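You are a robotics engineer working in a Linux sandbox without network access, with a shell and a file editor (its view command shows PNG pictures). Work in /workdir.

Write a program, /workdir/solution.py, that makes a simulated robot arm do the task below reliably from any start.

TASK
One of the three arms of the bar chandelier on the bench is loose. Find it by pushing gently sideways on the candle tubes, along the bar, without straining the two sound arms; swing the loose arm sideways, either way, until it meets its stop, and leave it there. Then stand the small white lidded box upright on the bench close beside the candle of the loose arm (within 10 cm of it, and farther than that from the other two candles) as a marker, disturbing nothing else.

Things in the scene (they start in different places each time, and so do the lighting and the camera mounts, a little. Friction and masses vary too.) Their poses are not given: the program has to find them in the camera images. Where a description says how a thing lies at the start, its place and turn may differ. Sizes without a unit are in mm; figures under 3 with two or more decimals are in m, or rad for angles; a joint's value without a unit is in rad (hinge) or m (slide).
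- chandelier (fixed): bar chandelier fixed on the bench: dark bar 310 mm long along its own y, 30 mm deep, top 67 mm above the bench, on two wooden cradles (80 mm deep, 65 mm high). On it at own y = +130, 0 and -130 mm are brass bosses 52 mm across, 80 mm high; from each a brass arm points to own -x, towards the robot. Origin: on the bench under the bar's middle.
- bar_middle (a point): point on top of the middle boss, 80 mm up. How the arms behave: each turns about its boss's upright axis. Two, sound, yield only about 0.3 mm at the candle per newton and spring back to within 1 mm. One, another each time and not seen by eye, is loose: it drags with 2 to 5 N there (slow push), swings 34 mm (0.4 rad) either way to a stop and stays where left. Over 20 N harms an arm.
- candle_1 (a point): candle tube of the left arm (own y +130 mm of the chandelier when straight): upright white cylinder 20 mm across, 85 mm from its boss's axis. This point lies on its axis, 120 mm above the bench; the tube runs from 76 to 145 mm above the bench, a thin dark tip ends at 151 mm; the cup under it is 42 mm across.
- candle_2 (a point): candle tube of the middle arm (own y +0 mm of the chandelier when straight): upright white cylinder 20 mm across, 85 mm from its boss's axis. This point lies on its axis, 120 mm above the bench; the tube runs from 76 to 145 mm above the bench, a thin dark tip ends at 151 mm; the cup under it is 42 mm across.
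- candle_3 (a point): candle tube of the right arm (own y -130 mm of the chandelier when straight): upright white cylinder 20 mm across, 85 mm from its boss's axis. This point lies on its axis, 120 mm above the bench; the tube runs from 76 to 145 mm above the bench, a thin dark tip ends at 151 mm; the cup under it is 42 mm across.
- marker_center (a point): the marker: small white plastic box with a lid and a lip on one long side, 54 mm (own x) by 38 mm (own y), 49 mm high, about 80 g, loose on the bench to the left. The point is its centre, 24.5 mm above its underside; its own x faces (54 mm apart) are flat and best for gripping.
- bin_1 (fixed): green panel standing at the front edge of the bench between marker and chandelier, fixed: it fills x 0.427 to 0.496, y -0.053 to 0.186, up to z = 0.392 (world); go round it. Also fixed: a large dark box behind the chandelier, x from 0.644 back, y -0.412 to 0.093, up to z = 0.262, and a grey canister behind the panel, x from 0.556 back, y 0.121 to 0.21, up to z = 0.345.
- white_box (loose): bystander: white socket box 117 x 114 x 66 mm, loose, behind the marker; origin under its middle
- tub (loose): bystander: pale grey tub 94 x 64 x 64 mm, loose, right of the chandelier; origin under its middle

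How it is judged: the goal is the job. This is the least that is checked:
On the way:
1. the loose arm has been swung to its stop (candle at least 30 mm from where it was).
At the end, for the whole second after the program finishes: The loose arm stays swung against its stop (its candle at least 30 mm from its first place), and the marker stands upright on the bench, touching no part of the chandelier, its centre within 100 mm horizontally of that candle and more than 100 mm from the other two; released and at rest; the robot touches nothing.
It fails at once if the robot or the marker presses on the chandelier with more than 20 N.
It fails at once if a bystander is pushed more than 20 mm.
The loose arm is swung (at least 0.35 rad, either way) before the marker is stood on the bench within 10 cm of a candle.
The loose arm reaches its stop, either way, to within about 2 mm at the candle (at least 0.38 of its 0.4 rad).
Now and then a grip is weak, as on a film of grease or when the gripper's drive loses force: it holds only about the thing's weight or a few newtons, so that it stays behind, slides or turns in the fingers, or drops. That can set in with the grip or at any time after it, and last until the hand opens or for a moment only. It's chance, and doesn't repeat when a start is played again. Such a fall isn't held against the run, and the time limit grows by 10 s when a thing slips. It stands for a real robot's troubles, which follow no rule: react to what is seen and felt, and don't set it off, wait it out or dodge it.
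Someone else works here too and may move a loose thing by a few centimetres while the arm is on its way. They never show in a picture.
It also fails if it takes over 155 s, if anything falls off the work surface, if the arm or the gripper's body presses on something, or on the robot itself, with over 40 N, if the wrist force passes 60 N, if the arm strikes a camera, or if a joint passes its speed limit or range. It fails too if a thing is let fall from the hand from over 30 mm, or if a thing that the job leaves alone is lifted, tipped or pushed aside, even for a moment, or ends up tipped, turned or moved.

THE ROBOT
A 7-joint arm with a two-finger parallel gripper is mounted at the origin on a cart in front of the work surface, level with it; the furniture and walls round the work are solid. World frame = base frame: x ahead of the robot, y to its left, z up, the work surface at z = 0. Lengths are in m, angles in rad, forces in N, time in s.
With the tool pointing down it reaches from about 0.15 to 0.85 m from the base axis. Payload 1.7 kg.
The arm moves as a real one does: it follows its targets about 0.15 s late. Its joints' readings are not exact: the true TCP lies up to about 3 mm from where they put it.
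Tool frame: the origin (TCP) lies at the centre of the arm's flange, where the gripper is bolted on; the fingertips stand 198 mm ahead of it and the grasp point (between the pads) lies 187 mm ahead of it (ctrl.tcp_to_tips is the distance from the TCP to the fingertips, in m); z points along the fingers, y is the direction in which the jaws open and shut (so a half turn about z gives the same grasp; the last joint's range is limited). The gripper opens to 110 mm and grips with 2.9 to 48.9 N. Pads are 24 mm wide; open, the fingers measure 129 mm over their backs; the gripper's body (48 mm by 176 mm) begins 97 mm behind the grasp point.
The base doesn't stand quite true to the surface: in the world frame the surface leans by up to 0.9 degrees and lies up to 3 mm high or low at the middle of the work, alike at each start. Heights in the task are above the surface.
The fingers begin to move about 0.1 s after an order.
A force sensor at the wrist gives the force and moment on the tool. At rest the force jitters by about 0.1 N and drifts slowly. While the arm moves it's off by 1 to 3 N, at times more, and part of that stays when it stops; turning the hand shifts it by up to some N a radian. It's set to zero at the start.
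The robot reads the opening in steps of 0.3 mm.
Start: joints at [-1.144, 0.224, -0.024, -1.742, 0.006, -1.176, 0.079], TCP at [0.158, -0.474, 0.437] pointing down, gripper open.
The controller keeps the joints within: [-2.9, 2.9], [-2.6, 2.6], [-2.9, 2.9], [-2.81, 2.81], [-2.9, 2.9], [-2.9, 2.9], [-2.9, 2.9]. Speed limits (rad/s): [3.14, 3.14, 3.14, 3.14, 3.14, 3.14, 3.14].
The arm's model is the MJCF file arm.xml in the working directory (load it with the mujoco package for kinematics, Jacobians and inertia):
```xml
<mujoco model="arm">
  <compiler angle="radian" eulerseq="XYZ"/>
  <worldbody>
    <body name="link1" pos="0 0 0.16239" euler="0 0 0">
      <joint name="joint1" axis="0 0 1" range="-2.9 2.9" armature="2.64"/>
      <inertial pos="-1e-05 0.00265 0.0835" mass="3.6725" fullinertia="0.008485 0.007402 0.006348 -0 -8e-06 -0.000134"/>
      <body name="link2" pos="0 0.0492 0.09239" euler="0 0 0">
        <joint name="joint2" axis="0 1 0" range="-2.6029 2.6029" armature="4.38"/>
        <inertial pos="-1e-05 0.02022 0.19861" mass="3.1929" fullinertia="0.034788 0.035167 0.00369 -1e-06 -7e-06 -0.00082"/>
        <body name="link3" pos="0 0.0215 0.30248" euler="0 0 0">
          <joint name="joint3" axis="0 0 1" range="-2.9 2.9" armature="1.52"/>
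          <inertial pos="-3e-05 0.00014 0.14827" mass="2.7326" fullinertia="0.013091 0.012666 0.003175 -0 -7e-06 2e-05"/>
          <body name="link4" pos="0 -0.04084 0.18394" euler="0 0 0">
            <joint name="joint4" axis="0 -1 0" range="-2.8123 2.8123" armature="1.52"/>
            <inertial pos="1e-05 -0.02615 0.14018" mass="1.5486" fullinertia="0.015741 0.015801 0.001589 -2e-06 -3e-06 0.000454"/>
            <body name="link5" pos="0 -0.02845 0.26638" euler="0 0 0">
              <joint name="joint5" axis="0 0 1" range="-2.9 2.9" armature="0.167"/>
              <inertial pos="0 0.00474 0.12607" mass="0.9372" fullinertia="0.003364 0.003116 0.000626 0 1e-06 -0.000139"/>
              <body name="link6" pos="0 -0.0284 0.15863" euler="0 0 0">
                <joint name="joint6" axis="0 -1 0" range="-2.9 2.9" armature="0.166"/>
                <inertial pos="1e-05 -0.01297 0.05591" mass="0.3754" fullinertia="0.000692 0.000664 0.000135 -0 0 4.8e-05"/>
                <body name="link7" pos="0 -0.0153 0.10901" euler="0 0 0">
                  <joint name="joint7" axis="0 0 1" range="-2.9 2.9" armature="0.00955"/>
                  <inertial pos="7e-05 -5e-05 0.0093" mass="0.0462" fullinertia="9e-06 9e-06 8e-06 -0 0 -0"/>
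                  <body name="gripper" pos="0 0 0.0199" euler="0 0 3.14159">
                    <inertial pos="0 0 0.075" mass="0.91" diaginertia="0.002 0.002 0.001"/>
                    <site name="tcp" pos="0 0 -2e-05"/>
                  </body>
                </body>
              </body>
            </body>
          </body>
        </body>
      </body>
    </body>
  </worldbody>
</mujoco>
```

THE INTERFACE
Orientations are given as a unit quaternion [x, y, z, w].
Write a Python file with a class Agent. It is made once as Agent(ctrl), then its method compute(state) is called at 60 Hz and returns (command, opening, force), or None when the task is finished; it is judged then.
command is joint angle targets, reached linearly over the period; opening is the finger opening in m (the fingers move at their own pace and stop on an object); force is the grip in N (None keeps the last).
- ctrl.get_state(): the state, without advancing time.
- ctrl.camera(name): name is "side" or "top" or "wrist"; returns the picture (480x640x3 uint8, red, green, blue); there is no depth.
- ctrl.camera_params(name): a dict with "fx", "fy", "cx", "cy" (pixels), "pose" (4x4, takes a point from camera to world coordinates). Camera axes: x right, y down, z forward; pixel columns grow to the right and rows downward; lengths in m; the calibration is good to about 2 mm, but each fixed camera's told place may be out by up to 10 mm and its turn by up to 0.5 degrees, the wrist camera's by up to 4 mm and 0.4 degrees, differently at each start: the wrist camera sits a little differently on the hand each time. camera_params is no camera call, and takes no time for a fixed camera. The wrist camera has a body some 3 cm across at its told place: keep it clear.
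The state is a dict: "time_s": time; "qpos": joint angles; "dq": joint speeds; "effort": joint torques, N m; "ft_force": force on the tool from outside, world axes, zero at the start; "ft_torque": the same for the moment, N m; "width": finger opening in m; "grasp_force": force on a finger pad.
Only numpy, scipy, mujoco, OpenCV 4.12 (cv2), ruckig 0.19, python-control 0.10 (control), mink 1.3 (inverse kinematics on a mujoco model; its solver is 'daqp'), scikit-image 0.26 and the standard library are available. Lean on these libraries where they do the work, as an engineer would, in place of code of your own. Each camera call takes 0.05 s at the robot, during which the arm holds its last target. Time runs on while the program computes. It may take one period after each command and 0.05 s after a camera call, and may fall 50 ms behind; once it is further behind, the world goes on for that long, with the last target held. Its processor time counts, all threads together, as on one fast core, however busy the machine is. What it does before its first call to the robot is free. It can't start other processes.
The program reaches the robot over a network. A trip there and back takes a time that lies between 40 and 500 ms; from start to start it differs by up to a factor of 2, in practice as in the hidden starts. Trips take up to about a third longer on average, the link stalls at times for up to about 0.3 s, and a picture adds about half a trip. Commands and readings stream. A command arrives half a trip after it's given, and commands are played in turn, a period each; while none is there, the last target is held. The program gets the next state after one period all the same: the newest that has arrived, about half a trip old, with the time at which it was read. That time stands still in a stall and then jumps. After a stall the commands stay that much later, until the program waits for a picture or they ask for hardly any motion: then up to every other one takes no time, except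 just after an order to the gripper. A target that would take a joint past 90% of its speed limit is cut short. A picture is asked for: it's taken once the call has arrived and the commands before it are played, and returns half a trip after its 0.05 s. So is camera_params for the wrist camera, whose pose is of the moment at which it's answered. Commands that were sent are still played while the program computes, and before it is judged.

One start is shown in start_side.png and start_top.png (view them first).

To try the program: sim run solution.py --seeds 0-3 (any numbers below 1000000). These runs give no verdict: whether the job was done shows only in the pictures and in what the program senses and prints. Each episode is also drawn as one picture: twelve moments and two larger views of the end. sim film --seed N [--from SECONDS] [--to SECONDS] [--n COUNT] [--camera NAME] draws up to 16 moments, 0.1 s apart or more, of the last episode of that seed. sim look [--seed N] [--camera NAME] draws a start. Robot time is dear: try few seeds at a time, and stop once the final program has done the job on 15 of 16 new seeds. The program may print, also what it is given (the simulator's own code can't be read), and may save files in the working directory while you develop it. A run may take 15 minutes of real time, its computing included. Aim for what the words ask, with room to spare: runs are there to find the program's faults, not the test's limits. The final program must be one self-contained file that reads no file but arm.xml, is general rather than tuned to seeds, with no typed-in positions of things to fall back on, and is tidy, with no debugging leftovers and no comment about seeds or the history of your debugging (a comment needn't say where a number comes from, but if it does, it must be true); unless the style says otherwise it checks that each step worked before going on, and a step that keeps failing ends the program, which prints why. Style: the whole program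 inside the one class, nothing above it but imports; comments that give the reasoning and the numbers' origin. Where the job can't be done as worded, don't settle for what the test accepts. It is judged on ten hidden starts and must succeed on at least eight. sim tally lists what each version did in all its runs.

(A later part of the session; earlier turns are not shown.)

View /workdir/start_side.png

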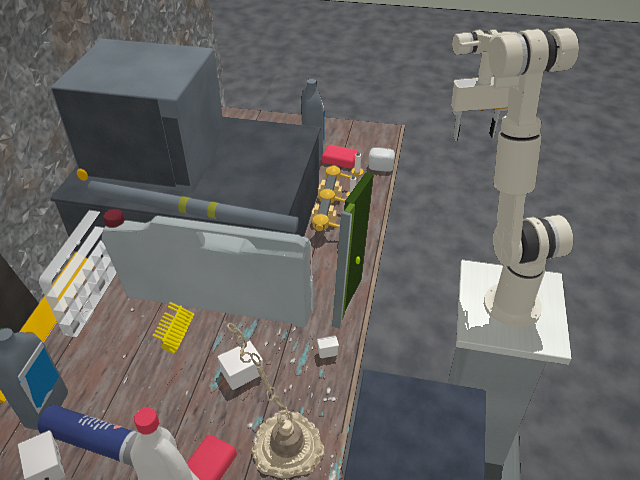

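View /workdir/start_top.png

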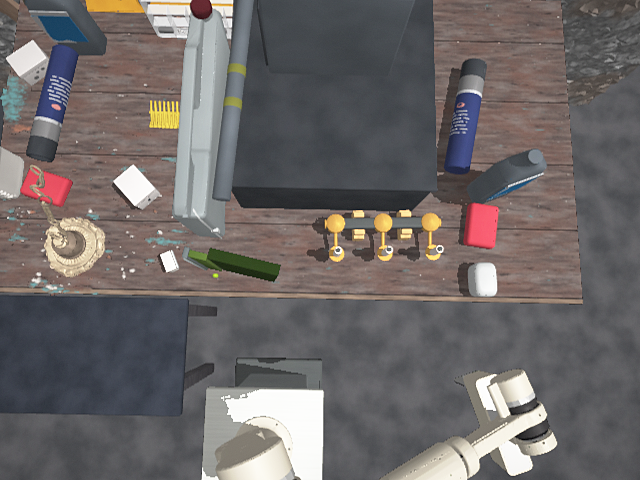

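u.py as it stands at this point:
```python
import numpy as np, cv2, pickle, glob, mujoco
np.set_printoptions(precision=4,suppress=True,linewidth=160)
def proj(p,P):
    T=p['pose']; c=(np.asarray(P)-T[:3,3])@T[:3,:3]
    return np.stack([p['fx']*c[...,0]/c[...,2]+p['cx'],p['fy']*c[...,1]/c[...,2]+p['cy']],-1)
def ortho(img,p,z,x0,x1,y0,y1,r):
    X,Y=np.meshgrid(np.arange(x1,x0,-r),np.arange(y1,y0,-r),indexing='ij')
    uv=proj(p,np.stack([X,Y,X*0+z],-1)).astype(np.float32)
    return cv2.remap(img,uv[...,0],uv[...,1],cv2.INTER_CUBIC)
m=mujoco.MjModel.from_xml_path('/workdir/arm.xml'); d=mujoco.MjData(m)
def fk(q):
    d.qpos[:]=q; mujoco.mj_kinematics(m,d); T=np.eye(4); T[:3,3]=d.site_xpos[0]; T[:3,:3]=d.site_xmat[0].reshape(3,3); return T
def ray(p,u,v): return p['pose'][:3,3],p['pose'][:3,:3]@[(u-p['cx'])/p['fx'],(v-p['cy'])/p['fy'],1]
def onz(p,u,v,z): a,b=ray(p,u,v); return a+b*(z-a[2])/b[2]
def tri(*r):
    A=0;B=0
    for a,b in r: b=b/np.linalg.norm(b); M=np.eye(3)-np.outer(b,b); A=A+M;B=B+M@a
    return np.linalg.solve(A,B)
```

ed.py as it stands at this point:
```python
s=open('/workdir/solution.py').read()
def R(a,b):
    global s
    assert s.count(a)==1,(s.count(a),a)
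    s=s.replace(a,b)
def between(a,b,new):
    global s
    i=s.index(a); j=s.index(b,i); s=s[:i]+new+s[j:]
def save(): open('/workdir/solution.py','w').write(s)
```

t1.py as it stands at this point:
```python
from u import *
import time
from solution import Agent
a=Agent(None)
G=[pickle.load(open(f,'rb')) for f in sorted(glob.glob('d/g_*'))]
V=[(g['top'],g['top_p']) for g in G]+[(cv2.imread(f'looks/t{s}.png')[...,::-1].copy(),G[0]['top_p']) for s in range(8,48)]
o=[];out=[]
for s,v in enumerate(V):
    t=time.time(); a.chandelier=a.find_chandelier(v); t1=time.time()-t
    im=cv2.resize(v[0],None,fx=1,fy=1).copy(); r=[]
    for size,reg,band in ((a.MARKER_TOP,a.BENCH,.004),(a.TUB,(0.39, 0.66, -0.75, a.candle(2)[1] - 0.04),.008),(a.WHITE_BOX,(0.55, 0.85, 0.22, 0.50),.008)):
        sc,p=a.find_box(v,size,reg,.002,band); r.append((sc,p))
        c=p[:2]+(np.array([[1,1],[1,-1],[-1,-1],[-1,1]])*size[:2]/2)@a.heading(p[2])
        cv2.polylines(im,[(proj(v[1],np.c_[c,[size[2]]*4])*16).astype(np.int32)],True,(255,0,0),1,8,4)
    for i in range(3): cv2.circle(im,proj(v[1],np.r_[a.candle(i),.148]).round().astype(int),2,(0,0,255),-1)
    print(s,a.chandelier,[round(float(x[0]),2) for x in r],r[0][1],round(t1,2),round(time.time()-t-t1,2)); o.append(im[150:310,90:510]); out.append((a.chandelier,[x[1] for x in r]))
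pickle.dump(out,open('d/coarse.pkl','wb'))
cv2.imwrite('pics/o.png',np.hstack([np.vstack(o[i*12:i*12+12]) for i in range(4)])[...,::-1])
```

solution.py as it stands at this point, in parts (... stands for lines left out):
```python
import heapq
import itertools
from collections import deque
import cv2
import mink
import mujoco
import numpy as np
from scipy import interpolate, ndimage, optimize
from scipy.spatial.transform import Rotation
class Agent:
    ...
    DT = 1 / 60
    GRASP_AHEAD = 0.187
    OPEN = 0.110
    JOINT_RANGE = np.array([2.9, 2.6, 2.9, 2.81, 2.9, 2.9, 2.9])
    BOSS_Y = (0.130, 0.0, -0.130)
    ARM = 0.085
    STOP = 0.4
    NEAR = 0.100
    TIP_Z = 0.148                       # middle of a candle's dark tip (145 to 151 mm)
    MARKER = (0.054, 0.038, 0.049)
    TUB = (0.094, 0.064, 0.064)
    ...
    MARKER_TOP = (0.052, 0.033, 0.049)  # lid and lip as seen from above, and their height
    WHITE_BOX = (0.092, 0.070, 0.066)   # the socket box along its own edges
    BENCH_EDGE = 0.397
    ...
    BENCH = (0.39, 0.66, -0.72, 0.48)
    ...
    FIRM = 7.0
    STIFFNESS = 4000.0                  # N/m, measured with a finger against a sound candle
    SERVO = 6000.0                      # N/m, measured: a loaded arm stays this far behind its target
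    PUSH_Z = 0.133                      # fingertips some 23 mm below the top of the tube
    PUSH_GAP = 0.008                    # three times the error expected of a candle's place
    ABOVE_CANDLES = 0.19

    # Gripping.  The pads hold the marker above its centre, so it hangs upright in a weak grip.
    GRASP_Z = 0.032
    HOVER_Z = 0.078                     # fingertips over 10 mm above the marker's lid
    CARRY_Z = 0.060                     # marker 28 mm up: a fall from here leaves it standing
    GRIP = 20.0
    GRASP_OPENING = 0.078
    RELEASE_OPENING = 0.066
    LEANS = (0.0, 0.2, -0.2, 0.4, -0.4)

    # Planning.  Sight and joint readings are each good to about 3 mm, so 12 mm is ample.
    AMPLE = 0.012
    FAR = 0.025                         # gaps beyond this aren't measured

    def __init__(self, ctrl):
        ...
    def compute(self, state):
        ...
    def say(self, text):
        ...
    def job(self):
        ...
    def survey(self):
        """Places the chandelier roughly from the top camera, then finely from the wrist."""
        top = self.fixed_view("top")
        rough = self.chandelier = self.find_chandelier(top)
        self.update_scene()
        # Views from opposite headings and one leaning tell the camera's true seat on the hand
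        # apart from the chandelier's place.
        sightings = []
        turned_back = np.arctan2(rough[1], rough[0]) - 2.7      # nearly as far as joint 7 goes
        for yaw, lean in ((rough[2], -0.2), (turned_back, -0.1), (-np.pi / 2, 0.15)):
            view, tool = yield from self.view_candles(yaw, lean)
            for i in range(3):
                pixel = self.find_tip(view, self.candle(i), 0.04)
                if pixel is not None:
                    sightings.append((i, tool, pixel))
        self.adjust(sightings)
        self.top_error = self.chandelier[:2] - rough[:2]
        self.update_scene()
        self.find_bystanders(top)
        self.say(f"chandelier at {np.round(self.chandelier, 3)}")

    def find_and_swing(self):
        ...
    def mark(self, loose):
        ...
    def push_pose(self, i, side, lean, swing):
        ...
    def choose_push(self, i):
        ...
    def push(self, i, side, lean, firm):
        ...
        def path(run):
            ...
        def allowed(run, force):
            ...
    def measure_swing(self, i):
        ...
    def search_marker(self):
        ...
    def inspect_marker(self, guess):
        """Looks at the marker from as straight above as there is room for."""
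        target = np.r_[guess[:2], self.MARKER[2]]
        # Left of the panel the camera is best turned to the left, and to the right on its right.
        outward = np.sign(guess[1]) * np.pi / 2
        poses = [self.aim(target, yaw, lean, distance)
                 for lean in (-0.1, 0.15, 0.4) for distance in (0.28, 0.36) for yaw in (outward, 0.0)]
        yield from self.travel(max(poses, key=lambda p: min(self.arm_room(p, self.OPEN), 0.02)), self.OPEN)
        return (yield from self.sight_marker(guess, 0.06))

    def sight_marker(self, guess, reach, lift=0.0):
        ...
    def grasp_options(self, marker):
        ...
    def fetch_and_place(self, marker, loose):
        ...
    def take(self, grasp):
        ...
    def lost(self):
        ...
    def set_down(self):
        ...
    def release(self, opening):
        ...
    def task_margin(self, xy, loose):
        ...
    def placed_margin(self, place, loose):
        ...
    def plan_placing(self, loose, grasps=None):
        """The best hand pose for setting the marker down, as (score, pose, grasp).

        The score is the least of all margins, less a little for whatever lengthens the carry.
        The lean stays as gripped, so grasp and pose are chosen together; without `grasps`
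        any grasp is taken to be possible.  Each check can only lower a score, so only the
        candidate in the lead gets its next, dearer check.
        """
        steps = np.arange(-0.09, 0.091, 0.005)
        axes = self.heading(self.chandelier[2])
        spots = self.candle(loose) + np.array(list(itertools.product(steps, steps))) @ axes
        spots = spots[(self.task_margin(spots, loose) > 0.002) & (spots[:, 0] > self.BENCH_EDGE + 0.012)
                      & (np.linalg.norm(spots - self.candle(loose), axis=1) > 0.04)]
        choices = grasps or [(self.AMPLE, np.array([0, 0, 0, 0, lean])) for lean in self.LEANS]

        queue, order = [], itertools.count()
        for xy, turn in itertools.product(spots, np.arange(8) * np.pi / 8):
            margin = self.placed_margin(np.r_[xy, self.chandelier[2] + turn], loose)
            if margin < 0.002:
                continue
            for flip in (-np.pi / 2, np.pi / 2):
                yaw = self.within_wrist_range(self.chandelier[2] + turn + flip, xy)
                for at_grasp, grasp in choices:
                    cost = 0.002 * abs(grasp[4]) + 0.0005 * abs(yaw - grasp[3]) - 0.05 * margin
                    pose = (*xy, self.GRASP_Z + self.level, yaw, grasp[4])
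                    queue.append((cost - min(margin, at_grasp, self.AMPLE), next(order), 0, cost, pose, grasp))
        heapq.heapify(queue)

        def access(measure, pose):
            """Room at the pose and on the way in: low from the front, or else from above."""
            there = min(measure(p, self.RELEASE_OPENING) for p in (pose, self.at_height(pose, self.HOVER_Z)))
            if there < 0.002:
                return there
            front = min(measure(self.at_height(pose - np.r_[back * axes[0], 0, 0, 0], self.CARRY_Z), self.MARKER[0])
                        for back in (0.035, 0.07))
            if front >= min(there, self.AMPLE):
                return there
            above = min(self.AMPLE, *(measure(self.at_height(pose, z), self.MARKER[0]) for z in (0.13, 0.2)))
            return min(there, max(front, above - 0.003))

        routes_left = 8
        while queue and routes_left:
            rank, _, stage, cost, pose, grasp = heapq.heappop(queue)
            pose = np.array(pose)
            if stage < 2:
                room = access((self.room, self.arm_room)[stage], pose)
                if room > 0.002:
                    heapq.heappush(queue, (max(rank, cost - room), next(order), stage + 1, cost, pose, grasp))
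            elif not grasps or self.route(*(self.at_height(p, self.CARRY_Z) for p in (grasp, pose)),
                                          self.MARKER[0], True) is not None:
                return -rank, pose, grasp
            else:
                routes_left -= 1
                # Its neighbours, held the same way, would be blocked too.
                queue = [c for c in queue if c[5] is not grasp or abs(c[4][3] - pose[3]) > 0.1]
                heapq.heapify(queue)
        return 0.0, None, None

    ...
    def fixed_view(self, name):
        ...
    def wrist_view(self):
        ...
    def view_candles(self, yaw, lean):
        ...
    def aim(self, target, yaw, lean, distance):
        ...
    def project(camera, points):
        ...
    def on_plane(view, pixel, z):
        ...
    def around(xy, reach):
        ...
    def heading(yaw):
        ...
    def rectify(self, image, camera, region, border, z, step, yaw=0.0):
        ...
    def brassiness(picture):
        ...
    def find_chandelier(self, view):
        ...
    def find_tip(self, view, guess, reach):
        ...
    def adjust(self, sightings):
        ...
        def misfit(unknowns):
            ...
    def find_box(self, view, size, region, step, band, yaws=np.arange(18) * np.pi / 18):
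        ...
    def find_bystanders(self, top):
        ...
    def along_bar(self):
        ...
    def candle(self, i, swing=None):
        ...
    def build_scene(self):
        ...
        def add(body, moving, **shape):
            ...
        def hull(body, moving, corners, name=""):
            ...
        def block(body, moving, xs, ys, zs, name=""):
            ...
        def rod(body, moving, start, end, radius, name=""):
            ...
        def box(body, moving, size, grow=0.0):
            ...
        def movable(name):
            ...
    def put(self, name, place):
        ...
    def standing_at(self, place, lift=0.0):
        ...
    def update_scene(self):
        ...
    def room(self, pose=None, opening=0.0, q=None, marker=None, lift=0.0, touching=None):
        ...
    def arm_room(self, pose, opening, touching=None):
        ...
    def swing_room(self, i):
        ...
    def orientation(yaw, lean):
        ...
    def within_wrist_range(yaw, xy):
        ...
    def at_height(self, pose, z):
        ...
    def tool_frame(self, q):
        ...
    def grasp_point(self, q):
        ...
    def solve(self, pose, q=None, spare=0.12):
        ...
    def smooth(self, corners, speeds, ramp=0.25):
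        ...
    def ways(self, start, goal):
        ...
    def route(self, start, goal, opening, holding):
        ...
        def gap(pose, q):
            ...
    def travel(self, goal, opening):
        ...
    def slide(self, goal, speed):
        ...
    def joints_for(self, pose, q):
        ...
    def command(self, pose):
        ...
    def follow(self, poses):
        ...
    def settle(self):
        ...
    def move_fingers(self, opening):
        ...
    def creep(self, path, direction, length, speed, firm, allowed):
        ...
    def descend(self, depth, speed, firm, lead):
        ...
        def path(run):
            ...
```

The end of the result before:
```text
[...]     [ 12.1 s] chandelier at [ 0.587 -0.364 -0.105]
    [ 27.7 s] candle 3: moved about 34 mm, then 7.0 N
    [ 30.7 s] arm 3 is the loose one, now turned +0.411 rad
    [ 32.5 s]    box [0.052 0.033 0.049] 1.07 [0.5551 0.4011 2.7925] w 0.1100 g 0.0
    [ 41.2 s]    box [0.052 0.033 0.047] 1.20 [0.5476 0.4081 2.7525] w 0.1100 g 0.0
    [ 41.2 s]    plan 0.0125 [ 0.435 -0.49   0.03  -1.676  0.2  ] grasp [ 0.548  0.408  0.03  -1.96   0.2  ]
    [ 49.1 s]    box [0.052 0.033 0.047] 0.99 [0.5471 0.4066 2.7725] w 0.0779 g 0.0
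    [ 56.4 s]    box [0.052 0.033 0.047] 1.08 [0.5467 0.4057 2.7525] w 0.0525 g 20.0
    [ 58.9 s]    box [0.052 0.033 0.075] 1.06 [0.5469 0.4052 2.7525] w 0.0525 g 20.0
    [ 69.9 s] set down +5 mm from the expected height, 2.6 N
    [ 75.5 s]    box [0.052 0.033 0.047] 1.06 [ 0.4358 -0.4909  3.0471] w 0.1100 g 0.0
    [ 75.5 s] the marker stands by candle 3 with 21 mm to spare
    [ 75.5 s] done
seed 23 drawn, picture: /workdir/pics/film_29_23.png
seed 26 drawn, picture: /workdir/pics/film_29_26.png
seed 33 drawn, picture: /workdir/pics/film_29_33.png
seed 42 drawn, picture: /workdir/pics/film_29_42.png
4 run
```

```bash
cd /workdir; python - <<'E'
from u import *
import os
from solution import Agent
a=Agent(None)
for f in sorted(glob.glob('d/r_*'),key=os.path.getmtime)[-4:]:
  L,V,B,ch=pickle.load(open(f,'rb')); a.chandelier=ch; a.level=-.0017
  t,v,tool=V[0]
  tips=[a.on_plane(v,a.find_tip(v,a.candle(i),.04),.1463) for i in range(3)]
  print(np.linalg.norm(tips[0]-tips[1])*1e3,np.linalg.norm(tips[2]-tips[1])*1e3, (np.array(tips)-v[1]['pose'][:2,3]).ravel())
E
```

```text
130.0000000000001 129.200094910291 [ 0.0222  0.128   0.0202 -0.0019  0.0182 -0.1311]
129.60029055135453 129.18588728889569 [ 0.0241  0.1303  0.0192  0.0008  0.0146 -0.1283]
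129.24722843165264 129.2044335356361 [ 0.0258  0.1352  0.0117  0.0068 -0.0019 -0.1217]
129.99999999999986 129.9999999999999 [-0.019   0.1335  0.0114  0.0071  0.0419 -0.1193]
```

```bash
cd /workdir; python - <<'E'
from ed import *
R('''                return q if np.all(np.abs(q) < self.JOINT_RANGE - spare) else None
''','''                # Joint 6 stays bent: with a straight wrist, joints 5 and 7 would have to spin.
                return q if np.all(np.abs(q) < self.JOINT_RANGE - spare) and q[5] < -0.2 - spare else None
''')
R('''            for _ in range(3):
                yield from self.measure_swing(i)
                if side * self.swings[i] > self.STOP - 0.015:
                    return i
                yield from self.push(i, side, lean, firm + 1)
            raise RuntimeError(f"arm {i + 1} yields but doesn't reach its stop")
''','''            yield from self.measure_swing(i)
            if side * self.swings[i] < self.STOP - 0.015:
                # It may have stuck on the way, or the picture erred (by up to 0.02 rad).
                yield from self.push(i, side, lean, firm + 2)
                yield from self.measure_swing(i)
                if side * self.swings[i] < self.STOP - 0.03:
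                    raise RuntimeError(f"arm {i + 1} yields but doesn't reach its stop")
            return i
''')
save()
E
export OMP_NUM_THREADS=1; for k in 0 1 2 3; do python t2.py $k > d/t2_$k.txt 2>&1 & done; wait; cat d/t2_*.txt | sort -n | grep -v 'room 1[1-3].*off [123].. zmax 0.06'
```

```text
                                                       ~~^^^^^
                                                       ~~^^^^^
                                                       ~~^^^^^
                                                       ~~^^^^^
    msg+=f' gyaw {g[3]:.1f} carry {T:.1f}s off {np.sum(zs[:,0]<.4)/60:.1f} zmax {zs[:,2].max():.2f} lane {zs[:,0].min():.2f} cpu {time.process_time()-t:.1f}'
    msg+=f' gyaw {g[3]:.1f} carry {T:.1f}s off {np.sum(zs[:,0]<.4)/60:.1f} zmax {zs[:,2].max():.2f} lane {zs[:,0].min():.2f} cpu {time.process_time()-t:.1f}'
    msg+=f' gyaw {g[3]:.1f} carry {T:.1f}s off {np.sum(zs[:,0]<.4)/60:.1f} zmax {zs[:,2].max():.2f} lane {zs[:,0].min():.2f} cpu {time.process_time()-t:.1f}'
    msg+=f' gyaw {g[3]:.1f} carry {T:.1f}s off {np.sum(zs[:,0]<.4)/60:.1f} zmax {zs[:,2].max():.2f} lane {zs[:,0].min():.2f} cpu {time.process_time()-t:.1f}'
  File "/workdir/t2.py", line 27, in <module>
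  File "/workdir/t2.py", line 27, in <module>
  File "/workdir/t2.py", line 27, in <module>
  File "/workdir/t2.py", line 27, in <module>
IndexError: too many indices for array: array is 1-dimensional, but 2 were indexed
IndexError: too many indices for array: array is 1-dimensional, but 2 were indexed
IndexError: too many indices for array: array is 1-dimensional, but 2 were indexed
IndexError: too many indices for array: array is 1-dimensional, but 2 were indexed
Traceback (most recent call last):
Traceback (most recent call last):
Traceback (most recent call last):
Traceback (most recent call last):
```

```bash
cd /workdir; cat > t3.py <<'E'
from u import *
import time,sys
from solution import Agent
C=pickle.load(open('d/coarse.pkl','rb'))
G=pickle.load(open(sorted(glob.glob('d/g_*'))[0],'rb'))
class Ctrl:
    def camera(s,n): return None
    def camera_params(s,n): return G[n+'_p']
class F(Agent):
    def say(s,t): s.msgs.append(t)
    def find_chandelier(s,v): return s.ch
    def find_tip(s,*a): return None
    def adjust(s,x): pass
    def find_bystanders(s,v): s.put('tub',s.tub); s.put('white_box',s.wb)
    def find_box(s,*a): return 1,s.mk.copy()
    def creep(s,path,d,length,speed,firm,allowed):
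        if d[2]==0: run=.042 if s.cur==s.loose else .01
        else: run=length-.014*s.holding
        for r in np.linspace(0,run,300): s.command(path(r)); yield
        return run,0
    def choose_push(s,i): s.cur=i; return super().choose_push(i)
    def measure_swing(s,i): yield from s.view_candles(s.chandelier[2],-.2)
    def set_down(s):
        s.mk=np.r_[s.pose[:2],s.pose[3]+np.pi/2]; yield from super().set_down()
    def plan_placing(s,l,g=None):
        r=super().plan_placing(l,g)
        if g: s.pl=r
        return r
for k in range(int(sys.argv[1]),48,4):
  ch,(mk,tub,wb)=C[k]
  for i in range(3):
    a=F(Ctrl()); a.ch,a.mk,a.tub,a.wb,a.loose,a.msgs,a.pl=ch,mk,tub,wb,i,[],None
    q=G['st']['qpos']; n=0; off=0; zm=0; t=time.process_time(); w=.11
    while True:
        r=a.compute(dict(qpos=q,time_s=n/60,width=w,ft_force=np.zeros(3),grasp_force=20)); n+=1
        if r is None: break
        q=r[0]; w=.053 if r[1]==0 and np.linalg.norm(a.pose[:2]-a.mk[:2])<.01 or a.holding else r[1]
        if a.holding: off+=a.pose[0]<.4; zm=max(zm,a.pose[2])
    print(k,i+1,a.candle(i,0).round(3),mk.round(2),'T %.0f cpu %.0f off %.1f z %.2f'%(n/60,time.process_time()-t,off/60,zm),'room %.0f'%(1e3*a.pl[0]) if a.pl else '',a.msgs[-1],flush=True)
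E
export OMP_NUM_THREADS=1; for k in 0 1 2 3; do python t3.py $k > d/t3_$k.txt 2>&1 & done; wait; cat d/t3_*.txt | sort -n | grep -v 'T [4567]. .*off [12].. z 0.06 room 1[0-3] done'
```

```text
4 3 [ 0.401 -0.47 ] [0.47 0.38 2.62] T 46 cpu 2 off 3.1 z 0.13 room 13 done
7 1 [ 0.455 -0.082] [0.5  0.27 0.  ] T 2 cpu 0 off 0.0 z 0.00  giving up: no clear route to [ 0.466 -0.205  0.356 -3.095 -0.1  ]
7 2 [ 0.442 -0.211] [0.5  0.27 0.  ] T 2 cpu 0 off 0.0 z 0.00  giving up: no clear route to [ 0.466 -0.205  0.356 -3.095 -0.1  ]
7 3 [ 0.43  -0.341] [0.5  0.27 0.  ] T 2 cpu 0 off 0.0 z 0.00  giving up: no clear route to [ 0.466 -0.205  0.356 -3.095 -0.1  ]
9 3 [ 0.509 -0.448] [0.55 0.37 0.35] T 45 cpu 3 off 3.0 z 0.06 room 13 done
10 1 [ 0.525 -0.152] [0.56 0.38 0.17] T 70 cpu 6 off 2.1 z 0.30 room 13 done
11 1 [ 0.45  -0.154] [0.47 0.25 0.17] T 76 cpu 5 off 6.9 z 0.13 room 10 done
11 3 [ 0.437 -0.414] [0.47 0.25 0.17] T 48 cpu 2 off 2.3 z 0.30 room 13 done
12 3 [ 0.487 -0.383] [0.57 0.36 0.52] T 47 cpu 2 off 2.9 z 0.13 room 13 done
13 3 [ 0.44  -0.379] [0.48 0.39 0.17] T 44 cpu 2 off 3.0 z 0.06 room 13 done
14 3 [ 0.423 -0.491] [0.44 0.45 2.79] T 45 cpu 2 off 3.2 z 0.06 room 13 done
18 3 [ 0.461 -0.472] [0.51 0.35 0.35] T 45 cpu 2 off 3.0 z 0.06 room 13 done
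19 1 [ 0.497 -0.21 ] [0.51 0.25 2.79] T 69 cpu 6 off 2.1 z 0.30 room 5 done
19 2 [ 0.484 -0.339] [0.51 0.25 2.79] T 54 cpu 3 off 2.3 z 0.06 room 5 done
19 3 [ 0.471 -0.468] [0.51 0.25 2.79] T 50 cpu 3 off 3.3 z 0.22 room 5 done
21 1 [ 0.455 -0.061] [0.53 0.38 0.17] T 2 cpu 0 off 0.0 z 0.00  giving up: no clear route to [ 0.472 -0.184  0.356 -3.051 -0.1  ]
21 2 [ 0.448 -0.191] [0.53 0.38 0.17] T 2 cpu 0 off 0.0 z 0.00  giving up: no clear route to [ 0.472 -0.184  0.356 -3.051 -0.1  ]
21 3 [ 0.442 -0.321] [0.53 0.38 0.17] T 2 cpu 0 off 0.0 z 0.00  giving up: no clear route to [ 0.472 -0.184  0.356 -3.051 -0.1  ]
22 1 [ 0.482 -0.059] [0.53 0.34 0.17] T 2 cpu 0 off 0.0 z 0.00  giving up: no clear route to [ 0.505 -0.181  0.356 -3.022 -0.1  ]
22 2 [ 0.482 -0.189] [0.53 0.34 0.17] T 2 cpu 0 off 0.0 z 0.00  giving up: no clear route to [ 0.505 -0.181  0.356 -3.022 -0.1  ]
22 3 [ 0.482 -0.319] [0.53 0.34 0.17] T 2 cpu 0 off 0.0 z 0.00  giving up: no clear route to [ 0.505 -0.181  0.356 -3.022 -0.1  ]
23 1 [ 0.439 -0.063] [0.52 0.33 0.17] T 24 cpu 3 off 0.0 z 0.00  giving up: no room to push candle 1
25 3 [ 0.479 -0.475] [0.45 0.36 2.79] T 43 cpu 2 off 3.0 z 0.06 room 13 done
26 1 [ 0.395 -0.101] [0.45 0.28 0.17] T 61 cpu 4 off 4.3 z 0.06 room -0 done
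26 2 [ 0.395 -0.231] [0.45 0.28 0.17] T 31 cpu 2 off 0.0 z 0.00 room 0 giving up: no room to stand the marker by the loose arm
26 3 [ 0.395 -0.361] [0.45 0.28 0.17] T 44 cpu 2 off 3.0 z 0.06 room 13 done
29 1 [ 0.467 -0.247] [0.46 0.24 0.35] T 70 cpu 5 off 5.5 z 0.13 room 11 giving up: no clear route to [ 0.445 -0.125  0.237 -1.571 -0.1  ]
29 3 [ 0.366 -0.487] [0.46 0.24 0.35] T 47 cpu 2 off 2.8 z 0.22 room 9 done
30 3 [ 0.458 -0.463] [0.51 0.38 2.79] T 45 cpu 2 off 3.0 z 0.06 room 13 done
31 1 [ 0.451 -0.175] [0.53 0.25 0.52] T 63 cpu 4 off 4.0 z 0.06 room 11 done
33 1 [ 0.399 -0.107] [0.43 0.38 2.79] T 40 cpu 6 off 0.0 z 0.00 room 0 giving up: no room to stand the marker by the loose arm
33 2 [ 0.392 -0.236] [0.43 0.38 2.79] T 31 cpu 2 off 0.0 z 0.00 room 0 giving up: no room to stand the marker by the loose arm
33 3 [ 0.386 -0.366] [0.43 0.38 2.79] T 44 cpu 2 off 3.2 z 0.06 room 13 done
35 3 [ 0.468 -0.374] [0.51 0.38 0.17] T 44 cpu 2 off 3.0 z 0.06 room 13 done
36 3 [ 0.461 -0.502] [0.52 0.38 0.17] T 44 cpu 2 off 3.0 z 0.13 room 12 done
38 3 [ 0.396 -0.465] [0.44 0.33 0.17] T 44 cpu 1 off 3.8 z 0.06 room 12 done
42 1 [ 0.483 -0.215] [0.57 0.42 2.62] T 70 cpu 5 off 2.4 z 0.30 room 8 done
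42 2 [ 0.458 -0.342] [0.57 0.42 2.62] T 52 cpu 3 off 2.4 z 0.06 room 7 done
42 3 [ 0.432 -0.469] [0.57 0.42 2.62] T 47 cpu 3 off 2.7 z 0.13 room 7 done
44 1 [ 0.506 -0.137] [0.53 0.25 0.17] T 79 cpu 7 off 5.6 z 0.13 room 12 done
```

```bash
cd /workdir; python - <<'E'
from ed import *
R("rough[0]) - 2.7 ","rough[0]) - 2.55")
R("RELEASE_OPENING = 0.066","RELEASE_OPENING = 0.063")
R('''        yield from self.travel(max(poses, key=lambda p: min(self.arm_room(p, self.OPEN), 0.02)), self.OPEN)
''','''        poses.sort(key=lambda p: -min(self.arm_room(p, self.OPEN), 0.02))
        reachable = (p for p in poses if self.route(self.pose, p, self.state["width"], False) is not None)
        yield from self.travel(next(reachable, poses[0]), self.OPEN)
''')
save()
import pickle,numpy as np
C=pickle.load(open('d/coarse.pkl','rb'))
for k,v in ((26,(.492,-.236,-.015)),(33,(.508,-.225,-.038)),(23,(.551,-.193,.237)),(21,(.562,-.209,-.046))): C[k]=(np.array(v),C[k][1])
pickle.dump(C,open('d/coarse.pkl','wb'))
E
sed -i 's/^for k in range(int(sys.argv\[1\]),48,4):/for k in map(int,sys.argv[1:]):/' t3.py
export OMP_NUM_THREADS=1; python t3.py 7 21 >d/a & python t3.py 22 23 >d/b & python t3.py 26 33 > d/c & python t3.py 29 11 >d/d; wait; cat d/[abcd]
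```

```text
7 1 [ 0.455 -0.082] [0.5  0.27 0.  ] T 75 cpu 6 off 6.7 z 0.13 room 11 done
7 2 [ 0.442 -0.211] [0.5  0.27 0.  ] T 52 cpu 2 off 2.0 z 0.06 room 13 done
7 3 [ 0.43  -0.341] [0.5  0.27 0.  ] T 44 cpu 2 off 2.5 z 0.06 room 13 done
21 1 [ 0.483 -0.075] [0.53 0.38 0.17] T 64 cpu 6 off 2.1 z 0.06 room 12 done
21 2 [ 0.477 -0.205] [0.53 0.38 0.17] T 53 cpu 3 off 2.4 z 0.06 room 13 done
21 3 [ 0.471 -0.335] [0.53 0.38 0.17] T 44 cpu 2 off 2.7 z 0.06 room 13 done
22 1 [ 0.482 -0.059] [0.53 0.34 0.17] T 79 cpu 6 off 6.0 z 0.13 room 11 done
22 2 [ 0.482 -0.189] [0.53 0.34 0.17] T 53 cpu 3 off 2.2 z 0.06 room 13 done
22 3 [ 0.482 -0.319] [0.53 0.34 0.17] T 45 cpu 3 off 2.6 z 0.06 room 13 done
23 1 [ 0.438 -0.087] [0.52 0.33 0.17] T 75 cpu 5 off 5.1 z 0.22 room 10 done
23 2 [ 0.468 -0.213] [0.52 0.33 0.17] T 54 cpu 3 off 2.3 z 0.06 room 13 done
23 3 [ 0.499 -0.339] [0.52 0.33 0.17] T 47 cpu 3 off 2.9 z 0.13 room 13 done
26 1 [ 0.409 -0.105] [0.45 0.28 0.17] T 66 cpu 4 off 4.8 z 0.06 room 5 done
26 2 [ 0.407 -0.235] [0.45 0.28 0.17] T 51 cpu 2 off 2.1 z 0.06 room 6 done
26 3 [ 0.405 -0.365] [0.45 0.28 0.17] T 45 cpu 2 off 3.0 z 0.06 room 13 done
33 1 [ 0.428 -0.092] [0.43 0.38 2.79] T 62 cpu 4 off 1.9 z 0.13 room 9 done
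33 2 [ 0.423 -0.222] [0.43 0.38 2.79] T 52 cpu 2 off 2.4 z 0.06 room 10 done
33 3 [ 0.418 -0.352] [0.43 0.38 2.79] T 44 cpu 2 off 2.9 z 0.06 room 13 done
29 1 [ 0.467 -0.247] [0.46 0.24 0.35] T 71 cpu 5 off 5.5 z 0.13 room 12 done
29 2 [ 0.416 -0.367] [0.46 0.24 0.35] T 53 cpu 2 off 2.3 z 0.06 room 10 done
29 3 [ 0.366 -0.487] [0.46 0.24 0.35] T 47 cpu 1 off 2.8 z 0.22 room 9 done
11 1 [ 0.45  -0.154] [0.47 0.25 0.17] T 76 cpu 7 off 6.9 z 0.13 room 10 done
11 2 [ 0.444 -0.284] [0.47 0.25 0.17] T 51 cpu 3 off 2.3 z 0.06 room 12 done
11 3 [ 0.437 -0.414] [0.47 0.25 0.17] T 47 cpu 2 off 2.3 z 0.30 room 13 done
```

```bash
cd /workdir; sed -i 's/0.0005 \* abs(yaw - grasp\[3\])/0.001 * abs(yaw - grasp[3])/' solution.py; sim run dev.py --seeds 100-107 | grep -v '0.06[46]\]\|printed\|chandelier at' | cut -c1-190
```

```text
seed 100: ran (79.38 s, 6.12 s of it while the program computed)
  peaks (forces smoothed over 0.04 s; joint_speed as a share of its limit): {'wrist_N': 9.86, 'joint_speed': 0.55}
    [ 11.5 s]    n 8 res 0.44 level -0.0019 mount [-0.  -0.8 -2. ] top err [ 0.006  0.014 -0.036]
    [ 21.4 s] candle 3: moved about 1 mm, then 7.1 N
    [ 36.0 s] candle 2: moved about 34 mm, then 7.0 N
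    [ 38.9 s] arm 2 is the loose one, now turned +0.400 rad
    [ 40.7 s]    box [0.052 0.033 0.049] 1.16 [0.4511 0.2528 0.1745] w 0.1100 g 0.0
    [ 48.7 s]    box [0.052 0.033 0.047] 1.30 [0.4527 0.2718 0.    ] w 0.1100 g 0.0
    [ 48.7 s]    plan 0.0129 [ 0.443 -0.366  0.03   1.334  0.   ] grasp [0.453 0.272 0.03  1.571 0.   ]
    [ 51.9 s]    box [0.052 0.033 0.047] 1.10 [0.4521 0.2722 0.    ] w 0.0779 g 0.0
    [ 58.9 s]    box [0.052 0.033 0.047] 1.18 [0.4523 0.2728 0.    ] w 0.0522 g 20.0
    [ 61.4 s]    box [0.052 0.033 0.075] 1.13 [0.4523 0.2728 0.    ] w 0.0522 g 20.0
    [ 72.6 s] set down +2 mm from the expected height, 2.5 N
    [ 77.4 s]    box [0.052 0.033 0.047] 1.19 [ 0.4433 -0.3669  2.9071] w 0.1100 g 0.0
    [ 77.4 s] the marker stands by candle 2 with 22 mm to spare
    [ 77.4 s] done
seed 101: ran (77.34 s, 6.07 s of it while the program computed)
  peaks (forces smoothed over 0.04 s; joint_speed as a share of its limit): {'wrist_N': 11.15, 'joint_speed': 0.58}
    [ 10.8 s]    n 9 res 0.68 level -0.0019 mount [-0.2 -0.6 -1.4] top err [ 0.002  0.003 -0.019]
    [ 20.2 s] candle 3: moved about 1 mm, then 7.0 N
    [ 34.8 s] candle 2: moved about 36 mm, then 7.0 N
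    [ 37.6 s] arm 2 is the loose one, now turned -0.415 rad
    [ 39.0 s]    box [0.052 0.033 0.049] 0.94 [0.5162 0.2258 0.3491] w 0.1100 g 0.0
    [ 46.5 s]    box [0.052 0.033 0.047] 1.28 [0.5136 0.2328 0.3891] w 0.1100 g 0.0
    [ 46.5 s]    plan 0.0121 [ 0.439 -0.206  0.03   1.995  0.4  ] grasp [0.514 0.233 0.03  1.96  0.4  ]
    [ 50.1 s]    box [0.052 0.033 0.047] 1.25 [0.5126 0.2345 0.3891] w 0.0779 g 0.0
    [ 56.5 s]    box [0.052 0.033 0.047] 1.45 [0.5125 0.236  0.4091] w 0.0525 g 20.0
    [ 58.7 s]    box [0.052 0.033 0.075] 1.53 [0.5124 0.2362 0.4091] w 0.0525 g 20.0
    [ 68.4 s] set down +3 mm from the expected height, 3.0 N
    [ 75.5 s]    box [0.052 0.033 0.047] 1.13 [ 0.4393 -0.2064  0.4291] w 0.1100 g 0.0
    [ 75.5 s] the marker stands by candle 2 with 17 mm to spare
    [ 75.5 s] done
seed 102: ran (73.94 s, 6.28 s of it while the program computed)
  peaks (forces smoothed over 0.04 s; joint_speed as a share of its limit): {'wrist_N': 9.0, 'joint_speed': 0.56}; upsets: ['marker was moved 26 mm at 37.8 s']
    [ 11.5 s]    n 9 res 0.80 level -0.0019 mount [-0.1  3.  -5.6] top err [-0.009 -0.006  0.009]
    [ 27.0 s] candle 3: moved about 34 mm, then 7.0 N
    [ 29.9 s] arm 3 is the loose one, now turned +0.410 rad
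    [ 31.5 s]    box [0.052 0.033 0.049] 0.86 [0.5705 0.3988 2.618 ] w 0.1100 g 0.0
    [ 40.1 s]    box [0.052 0.033 0.047] 1.38 [0.5343 0.4    2.7725] w 0.1100 g 0.0
    [ 40.1 s]    plan 0.0128 [ 0.448 -0.418  0.03  -2.004  0.2  ] grasp [ 0.534  0.4    0.03  -1.94   0.2  ]
    [ 45.6 s]    box [0.052 0.033 0.047] 1.37 [0.534  0.3976 2.8125] w 0.0779 g 0.0
    [ 52.7 s]    box [0.052 0.033 0.047] 1.56 [0.5335 0.3967 2.7725] w 0.0525 g 20.0
    [ 55.2 s]    box [0.052 0.033 0.075] 1.56 [0.5335 0.3967 2.7725] w 0.0525 g 20.0
    [ 66.1 s] set down +4 mm from the expected height, 2.9 N
    [ 72.0 s]    box [0.052 0.033 0.047] 1.23 [ 0.4485 -0.4177  2.7525] w 0.1100 g 0.0
    [ 72.0 s] the marker stands by candle 3 with 24 mm to spare
    [ 72.0 s] done
seed 103: ran (62.22 s, 5.21 s of it while the program computed)
  peaks (forces smoothed over 0.04 s; joint_speed as a share of its limit): {'wrist_N': 8.52, 'joint_speed': 0.62}; upsets: ['marker was moved 18 mm at 56.1 s']
    [ 12.3 s]    n 9 res 0.91 level -0.0014 mount [-1.4 -0.3 -2.6] top err [ 0.001 -0.019 -0.031]
    [ 22.1 s] candle 3: moved about 1 mm, then 7.0 N
    [ 30.7 s] candle 2: moved about 1 mm, then 7.0 N
    [ 47.0 s] candle 1: moved about 35 mm, then 7.1 N
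    [ 50.2 s] arm 1 is the loose one, now turned +0.412 rad
    [ 51.6 s]    box [0.052 0.033 0.049] 0.93 [0.503  0.2614 2.4435] w 0.1100 g 0.0
    [ 60.1 s]    box [0.052 0.033 0.048] 0.96 [0.4997 0.2289 2.4635] w 0.1100 g 0.0
    [ 60.1 s] giving up: no room to grip the marker
seed 104: ran (91.47 s, 6.34 s of it while the program computed)
  peaks (forces smoothed over 0.04 s; joint_speed as a share of its limit): {'wrist_N': 11.92, 'joint_speed': 0.56}
    [ 12.6 s]    n 9 res 0.65 level -0.0018 mount [ 0.3 -0.3 -1.8] top err [ 0.011 -0.003 -0.02 ]
    [ 23.0 s] candle 3: moved about 1 mm, then 7.0 N
    [ 39.3 s] candle 2: moved about 34 mm, then 7.0 N
    [ 42.5 s] arm 2 is the loose one, now turned +0.405 rad
    [ 44.1 s]    box [0.052 0.033 0.049] 0.91 [0.535 0.41  0.   ] w 0.1100 g 0.0
    [ 53.0 s]    box [0.052 0.033 0.047] 0.95 [0.546  0.4124 0.02  ] w 0.1100 g 0.0
    [ 53.0 s]    plan 0.0130 [ 0.464 -0.284  0.03  -1.64   0.   ] grasp [ 0.546  0.412  0.03  -1.551  0.   ]
    [ 59.8 s]    box [0.052 0.033 0.047] 1.18 [0.547  0.4118 0.02  ] w 0.0779 g 0.0
    [ 68.0 s]    box [0.052 0.033 0.047] 1.24 [0.5466 0.4114 0.02  ] w 0.0527 g 20.0
    [ 70.8 s]    box [0.052 0.033 0.075] 0.96 [0.5464 0.411  0.    ] w 0.0527 g 20.0
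    [ 83.2 s] set down +4 mm from the expected height, 2.6 N
    [ 89.5 s]    box [0.052 0.033 0.047] 0.92 [ 0.4644 -0.2837 -0.06  ] w 0.1100 g 0.0
    [ 89.5 s] the marker stands by candle 2 with 22 mm to spare
    [ 89.5 s] done
seed 105: ran (78.57 s, 5.85 s of it while the program computed)
  peaks (forces smoothed over 0.04 s; joint_speed as a share of its limit): {'wrist_N': 12.23, 'joint_speed': 0.55}; upsets: ['marker was moved 29 mm at 46.1 s']
    [ 11.3 s]    n 9 res 0.56 level -0.0015 mount [-2.5  1.5 -1.4] top err [-0.006 -0.014  0.009]
    [ 20.9 s] candle 3: moved about 1 mm, then 7.0 N
    [ 35.5 s] candle 2: moved about 34 mm, then 7.0 N
    [ 38.4 s] arm 2 is the loose one, now turned +0.400 rad
    [ 40.1 s]    box [0.052 0.033 0.049] 1.09 [0.5272 0.3198 2.618 ] w 0.1100 g 0.0
    [ 48.1 s]    box [0.052 0.033 0.047] 1.34 [0.5359 0.3277 2.7325] w 0.1100 g 0.0
    [ 48.1 s]    plan 0.0131 [ 0.446 -0.329  0.03   0.987  0.   ] grasp [0.536 0.328 0.03  1.162 0.   ]
    [ 51.5 s]    box [0.052 0.033 0.047] 1.35 [0.5362 0.3287 2.7325] w 0.0779 g 0.0
    [ 58.5 s]    box [0.052 0.033 0.047] 1.34 [0.5369 0.3288 2.7325] w 0.0525 g 20.0
    [ 61.0 s]    box [0.052 0.033 0.075] 1.27 [0.5371 0.3289 2.7525] w 0.0525 g 20.0
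    [ 72.1 s] set down +3 mm from the expected height, 2.6 N
    [ 76.6 s]    box [0.052 0.033 0.047] 1.15 [ 0.4453 -0.3298  2.558 ] w 0.1100 g 0.0
    [ 76.6 s] the marker stands by candle 2 with 24 mm to spare
    [ 76.6 s] done
seed 106: ran (83.73 s, 7.15 s of it while the program computed)
  peaks (forces smoothed over 0.04 s; joint_speed as a share of its limit): {'wrist_N': 11.67, 'joint_speed': 0.62}
    [ 10.6 s]    n 9 res 0.86 level -0.0016 mount [ 0.1  1.3 -1.1] top err [ 0.007  0.005 -0.016]
    [ 20.3 s] candle 3: moved about 1 mm, then 7.0 N
    [ 29.0 s] candle 2: moved about 2 mm, then 7.0 N
    [ 43.1 s] candle 1: moved about 34 mm, then 7.0 N
    [ 45.9 s] arm 1 is the loose one, now turned +0.406 rad
    [ 47.6 s]    box [0.052 0.033 0.049] 0.99 [0.5463 0.266  2.7925] w 0.1100 g 0.0
    [ 55.8 s]    box [0.052 0.033 0.047] 1.22 [0.5458 0.2767 2.9471] w 0.1100 g 0.0
    [ 55.8 s]    plan 0.0130 [ 0.455 -0.214  0.03   1.454  0.   ] grasp [0.546 0.277 0.03  1.376 0.   ]
    [ 59.0 s]    box [0.052 0.033 0.047] 0.97 [0.5461 0.2766 2.9671] w 0.0779 g 0.0
    [ 65.0 s]    box [0.052 0.033 0.047] 1.11 [0.5464 0.277  2.9471] w 0.0525 g 20.0
    [ 67.2 s]    box [0.052 0.033 0.075] 1.06 [0.5464 0.277  2.9471] w 0.0525 g 20.0
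    [ 77.3 s] set down +3 mm from the expected height, 3.1 N
    [ 81.9 s]    box [0.052 0.033 0.047] 0.81 [ 0.4547 -0.2157  3.0271] w 0.1100 g 0.0
    [ 81.9 s] the marker stands by candle 1 with 21 mm to spare
    [ 81.9 s] done
seed 107: ran (82.28 s, 6.28 s of it while the program computed)
  peaks (forces smoothed over 0.04 s; joint_speed as a share of its limit): {'wrist_N': 11.98, 'joint_speed': 0.57}
    [ 11.9 s]    n 9 res 0.76 level -0.0023 mount [-0.2  1.9 -2.8] top err [0.003 0.01  0.01 ]
    [ 22.1 s] candle 3: moved about 1 mm, then 7.0 N
    [ 37.6 s] candle 2: moved about 34 mm, then 7.0 N
    [ 40.7 s] arm 2 is the loose one, now turned +0.404 rad
    [ 42.2 s]    box [0.052 0.033 0.049] 1.11 [0.5171 0.2617 2.7925] w 0.1100 g 0.0
    [ 50.4 s]    box [0.052 0.033 0.047] 1.25 [0.5151 0.2756 2.7925] w 0.1100 g 0.0
    [ 50.4 s]    plan 0.0132 [ 0.45  -0.22   0.03   1.238  0.   ] grasp [0.515 0.276 0.03  1.222 0.   ]
    [ 53.7 s]    box [0.052 0.033 0.047] 1.32 [0.5154 0.2751 2.8125] w 0.0779 g 0.0
    [ 61.0 s]    box [0.052 0.033 0.047] 1.48 [0.5157 0.2754 2.8125] w 0.0525 g 20.0
    [ 63.7 s]    box [0.052 0.033 0.075] 1.50 [0.5157 0.2754 2.8125] w 0.0525 g 20.0
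    [ 75.4 s] set down +3 mm from the expected height, 3.5 N
    [ 80.3 s]    box [0.052 0.033 0.047] 1.25 [ 0.4494 -0.2216  2.8325] w 0.1100 g 0.0
    [ 80.3 s] the marker stands by candle 2 with 24 mm to spare
    [ 80.3 s] done
seed 100 drawn, picture: /workdir/pics/film_37_100.png
seed 101 drawn, picture: /workdir/pics/film_37_101.png
seed 102 drawn, picture: /workdir/pics/film_37_102.png
seed 103 drawn, picture: /workdir/pics/film_37_103.png
seed 104 drawn, picture: /workdir/pics/film_37_104.png
seed 105 drawn, picture: /workdir/pics/film_37_105.png
seed 106 drawn, picture: /workdir/pics/film_37_106.png
seed 107 drawn, picture: /workdir/pics/film_37_107.png
8 run
```

```bash
cd /workdir; python - <<'E'
from u import *
import os
for f in sorted(glob.glob('d/r_*'),key=os.path.getmtime)[-8:]:
    L,V,B,ch=pickle.load(open(f,'rb')); print(f,L[-1][0]['time_s'])
    if L[-1][0]['time_s']<61:
        v=V[-1][1]; cv2.imwrite('pics/o.png',np.hstack([v[0],cv2.resize(ortho(v[0],v[1],.0,.42,.66,.12,.36,.0005),(480,480))])[...,::-1])
E
```

View /workdir/pics/o.png

```text
d/r_570_211.pkl 60.1
d/r_591_282.pkl 71.9583
d/r_576_202.pkl 75.4667
d/r_581_382.pkl 77.4
d/r_603_276.pkl 89.45
d/r_583_343.pkl 76.6333
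d/r_578_343.pkl 81.9167
d/r_587_200.pkl 80.2833
```

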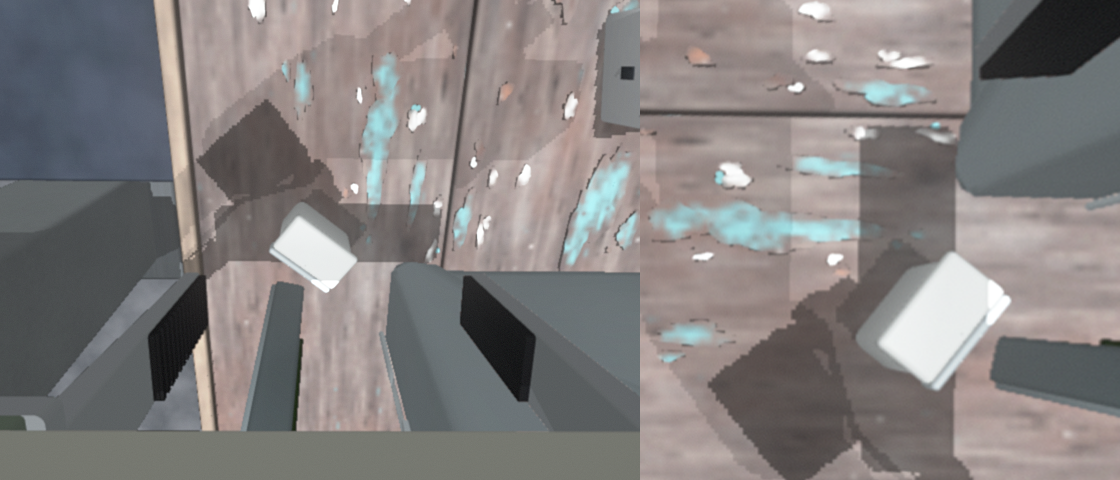

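```bash
cd /workdir; python - <<'E'
from u import *
import os,itertools
from solution import Agent
for f in sorted(glob.glob('d/r_*'),key=os.path.getmtime)[-12:]:
    L,V,B,ch=pickle.load(open(f,'rb')); ax=np.array([-np.sin(ch[2]),np.cos(ch[2]),0])
    idx=[i for i,l in enumerate(L) if l[3]==0 and not l[2] and l[1][1]<0 and l[1][2]<.14]
    out=[]
    for seg in np.split(idx,np.where(np.diff(idx)>1)[0]+1):
        if len(seg)<100: continue
        F=np.array([L[i][0]['ft_force'] for i in seg]); F=F-F[40:60].mean(0); a=np.abs(F@ax)
        out.append('peak %.1f/%.1f'%(a.max(),np.linalg.norm(F,axis=1).max())+(' drag %.1f..%.1f'%tuple(np.percentile(a[a>1.3],[10,70])) if len(seg)>550 else ''))
    print(f,out)
a=Agent(None); a.chandelier=np.array([.56,-.3,0]); a.update_scene(); a.LEANS=(0,.2,-.2,.4,-.4,-.6,-.8)
for yaw in (-.75,-.45,0,.45,.75):
  print('yaw',yaw)
  for y in (.215,.23,.25):
    row=[]
    for x in (.44,.47,.5,.53,.56):
        p=np.array([x,y,yaw])
        if a.room(marker=p)<.003: row.append('   hit    '); continue
        try: g=a.grasp_options(p); b=max(g,key=lambda t:min(t[0],.012)-.001*abs(t[1][4])); row.append('%4.0f %+.1f '%(b[0]*1e3,b[1][4]))
        except RuntimeError: row.append('   none   ')
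    print(y,*row)
E
```

```text
d/r_492_235.pkl ['peak 8.1/8.4 drag 2.7..3.2']
d/r_508_224.pkl ['peak 7.9/9.0', 'peak 7.6/7.6 drag 2.1..2.7']
d/r_587_364.pkl ['peak 7.9/8.5 drag 2.6..3.0']
d/r_550_192.pkl ['peak 8.0/9.4', 'peak 7.9/8.9', 'peak 8.4/8.5 drag 2.2..2.7']
d/r_570_211.pkl ['peak 7.7/8.8', 'peak 7.7/8.5', 'peak 8.3/8.5 drag 2.2..2.8']
d/r_591_282.pkl ['peak 8.1/8.5 drag 2.6..3.1']
d/r_576_202.pkl ['peak 7.7/8.4', 'peak 7.9/8.0 drag 2.2..2.8']
d/r_581_382.pkl ['peak 7.8/8.8', 'peak 7.7/8.0 drag 2.2..2.7']
d/r_603_276.pkl ['peak 8.0/9.1', 'peak 8.4/9.1 drag 2.3..3.1']
d/r_583_343.pkl ['peak 7.6/8.6', 'peak 7.7/8.2 drag 2.5..3.0']
d/r_578_343.pkl ['peak 7.5/8.7', 'peak 7.7/8.5', 'peak 7.6/7.8 drag 2.4..3.0']
d/r_587_200.pkl ['peak 8.0/8.9', 'peak 8.1/9.0 drag 2.2..3.0']
yaw -0.75
0.215    hit        hit        none       hit        hit    
0.23    none       none       none       none       hit    
0.25   20 +0.4     5 +0.0     none       none       none   
yaw -0.45
0.215    hit        hit        none       hit        hit    
0.23   10 +0.2     none       none       none       hit    
0.25   25 +0.2    16 +0.4    16 +0.4     5 -0.4     5 +0.4 
yaw 0
0.215   15 +0.2    13 +0.4     8 +0.4     hit        hit    
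0.23   15 +0.0    16 +0.2    10 +0.2     hit        hit    
0.25   25 +0.0    16 +0.0    16 +0.0    16 +0.0    14 +0.0 
yaw 0.45
0.215    hit        hit        hit        hit        hit    
0.23   22 +0.2    10 +0.2     9 +0.4     9 +0.4     hit    
0.25   25 +0.0    15 +0.0    22 +0.2    22 +0.2    22 +0.2 
yaw 0.75
0.215    hit        hit        hit        hit        hit    
0.23    9 +0.2     none       none       6 -0.6     hit    
0.25   14 +0.0    13 +0.2    16 +0.4    15 +0.4    14 +0.4
```

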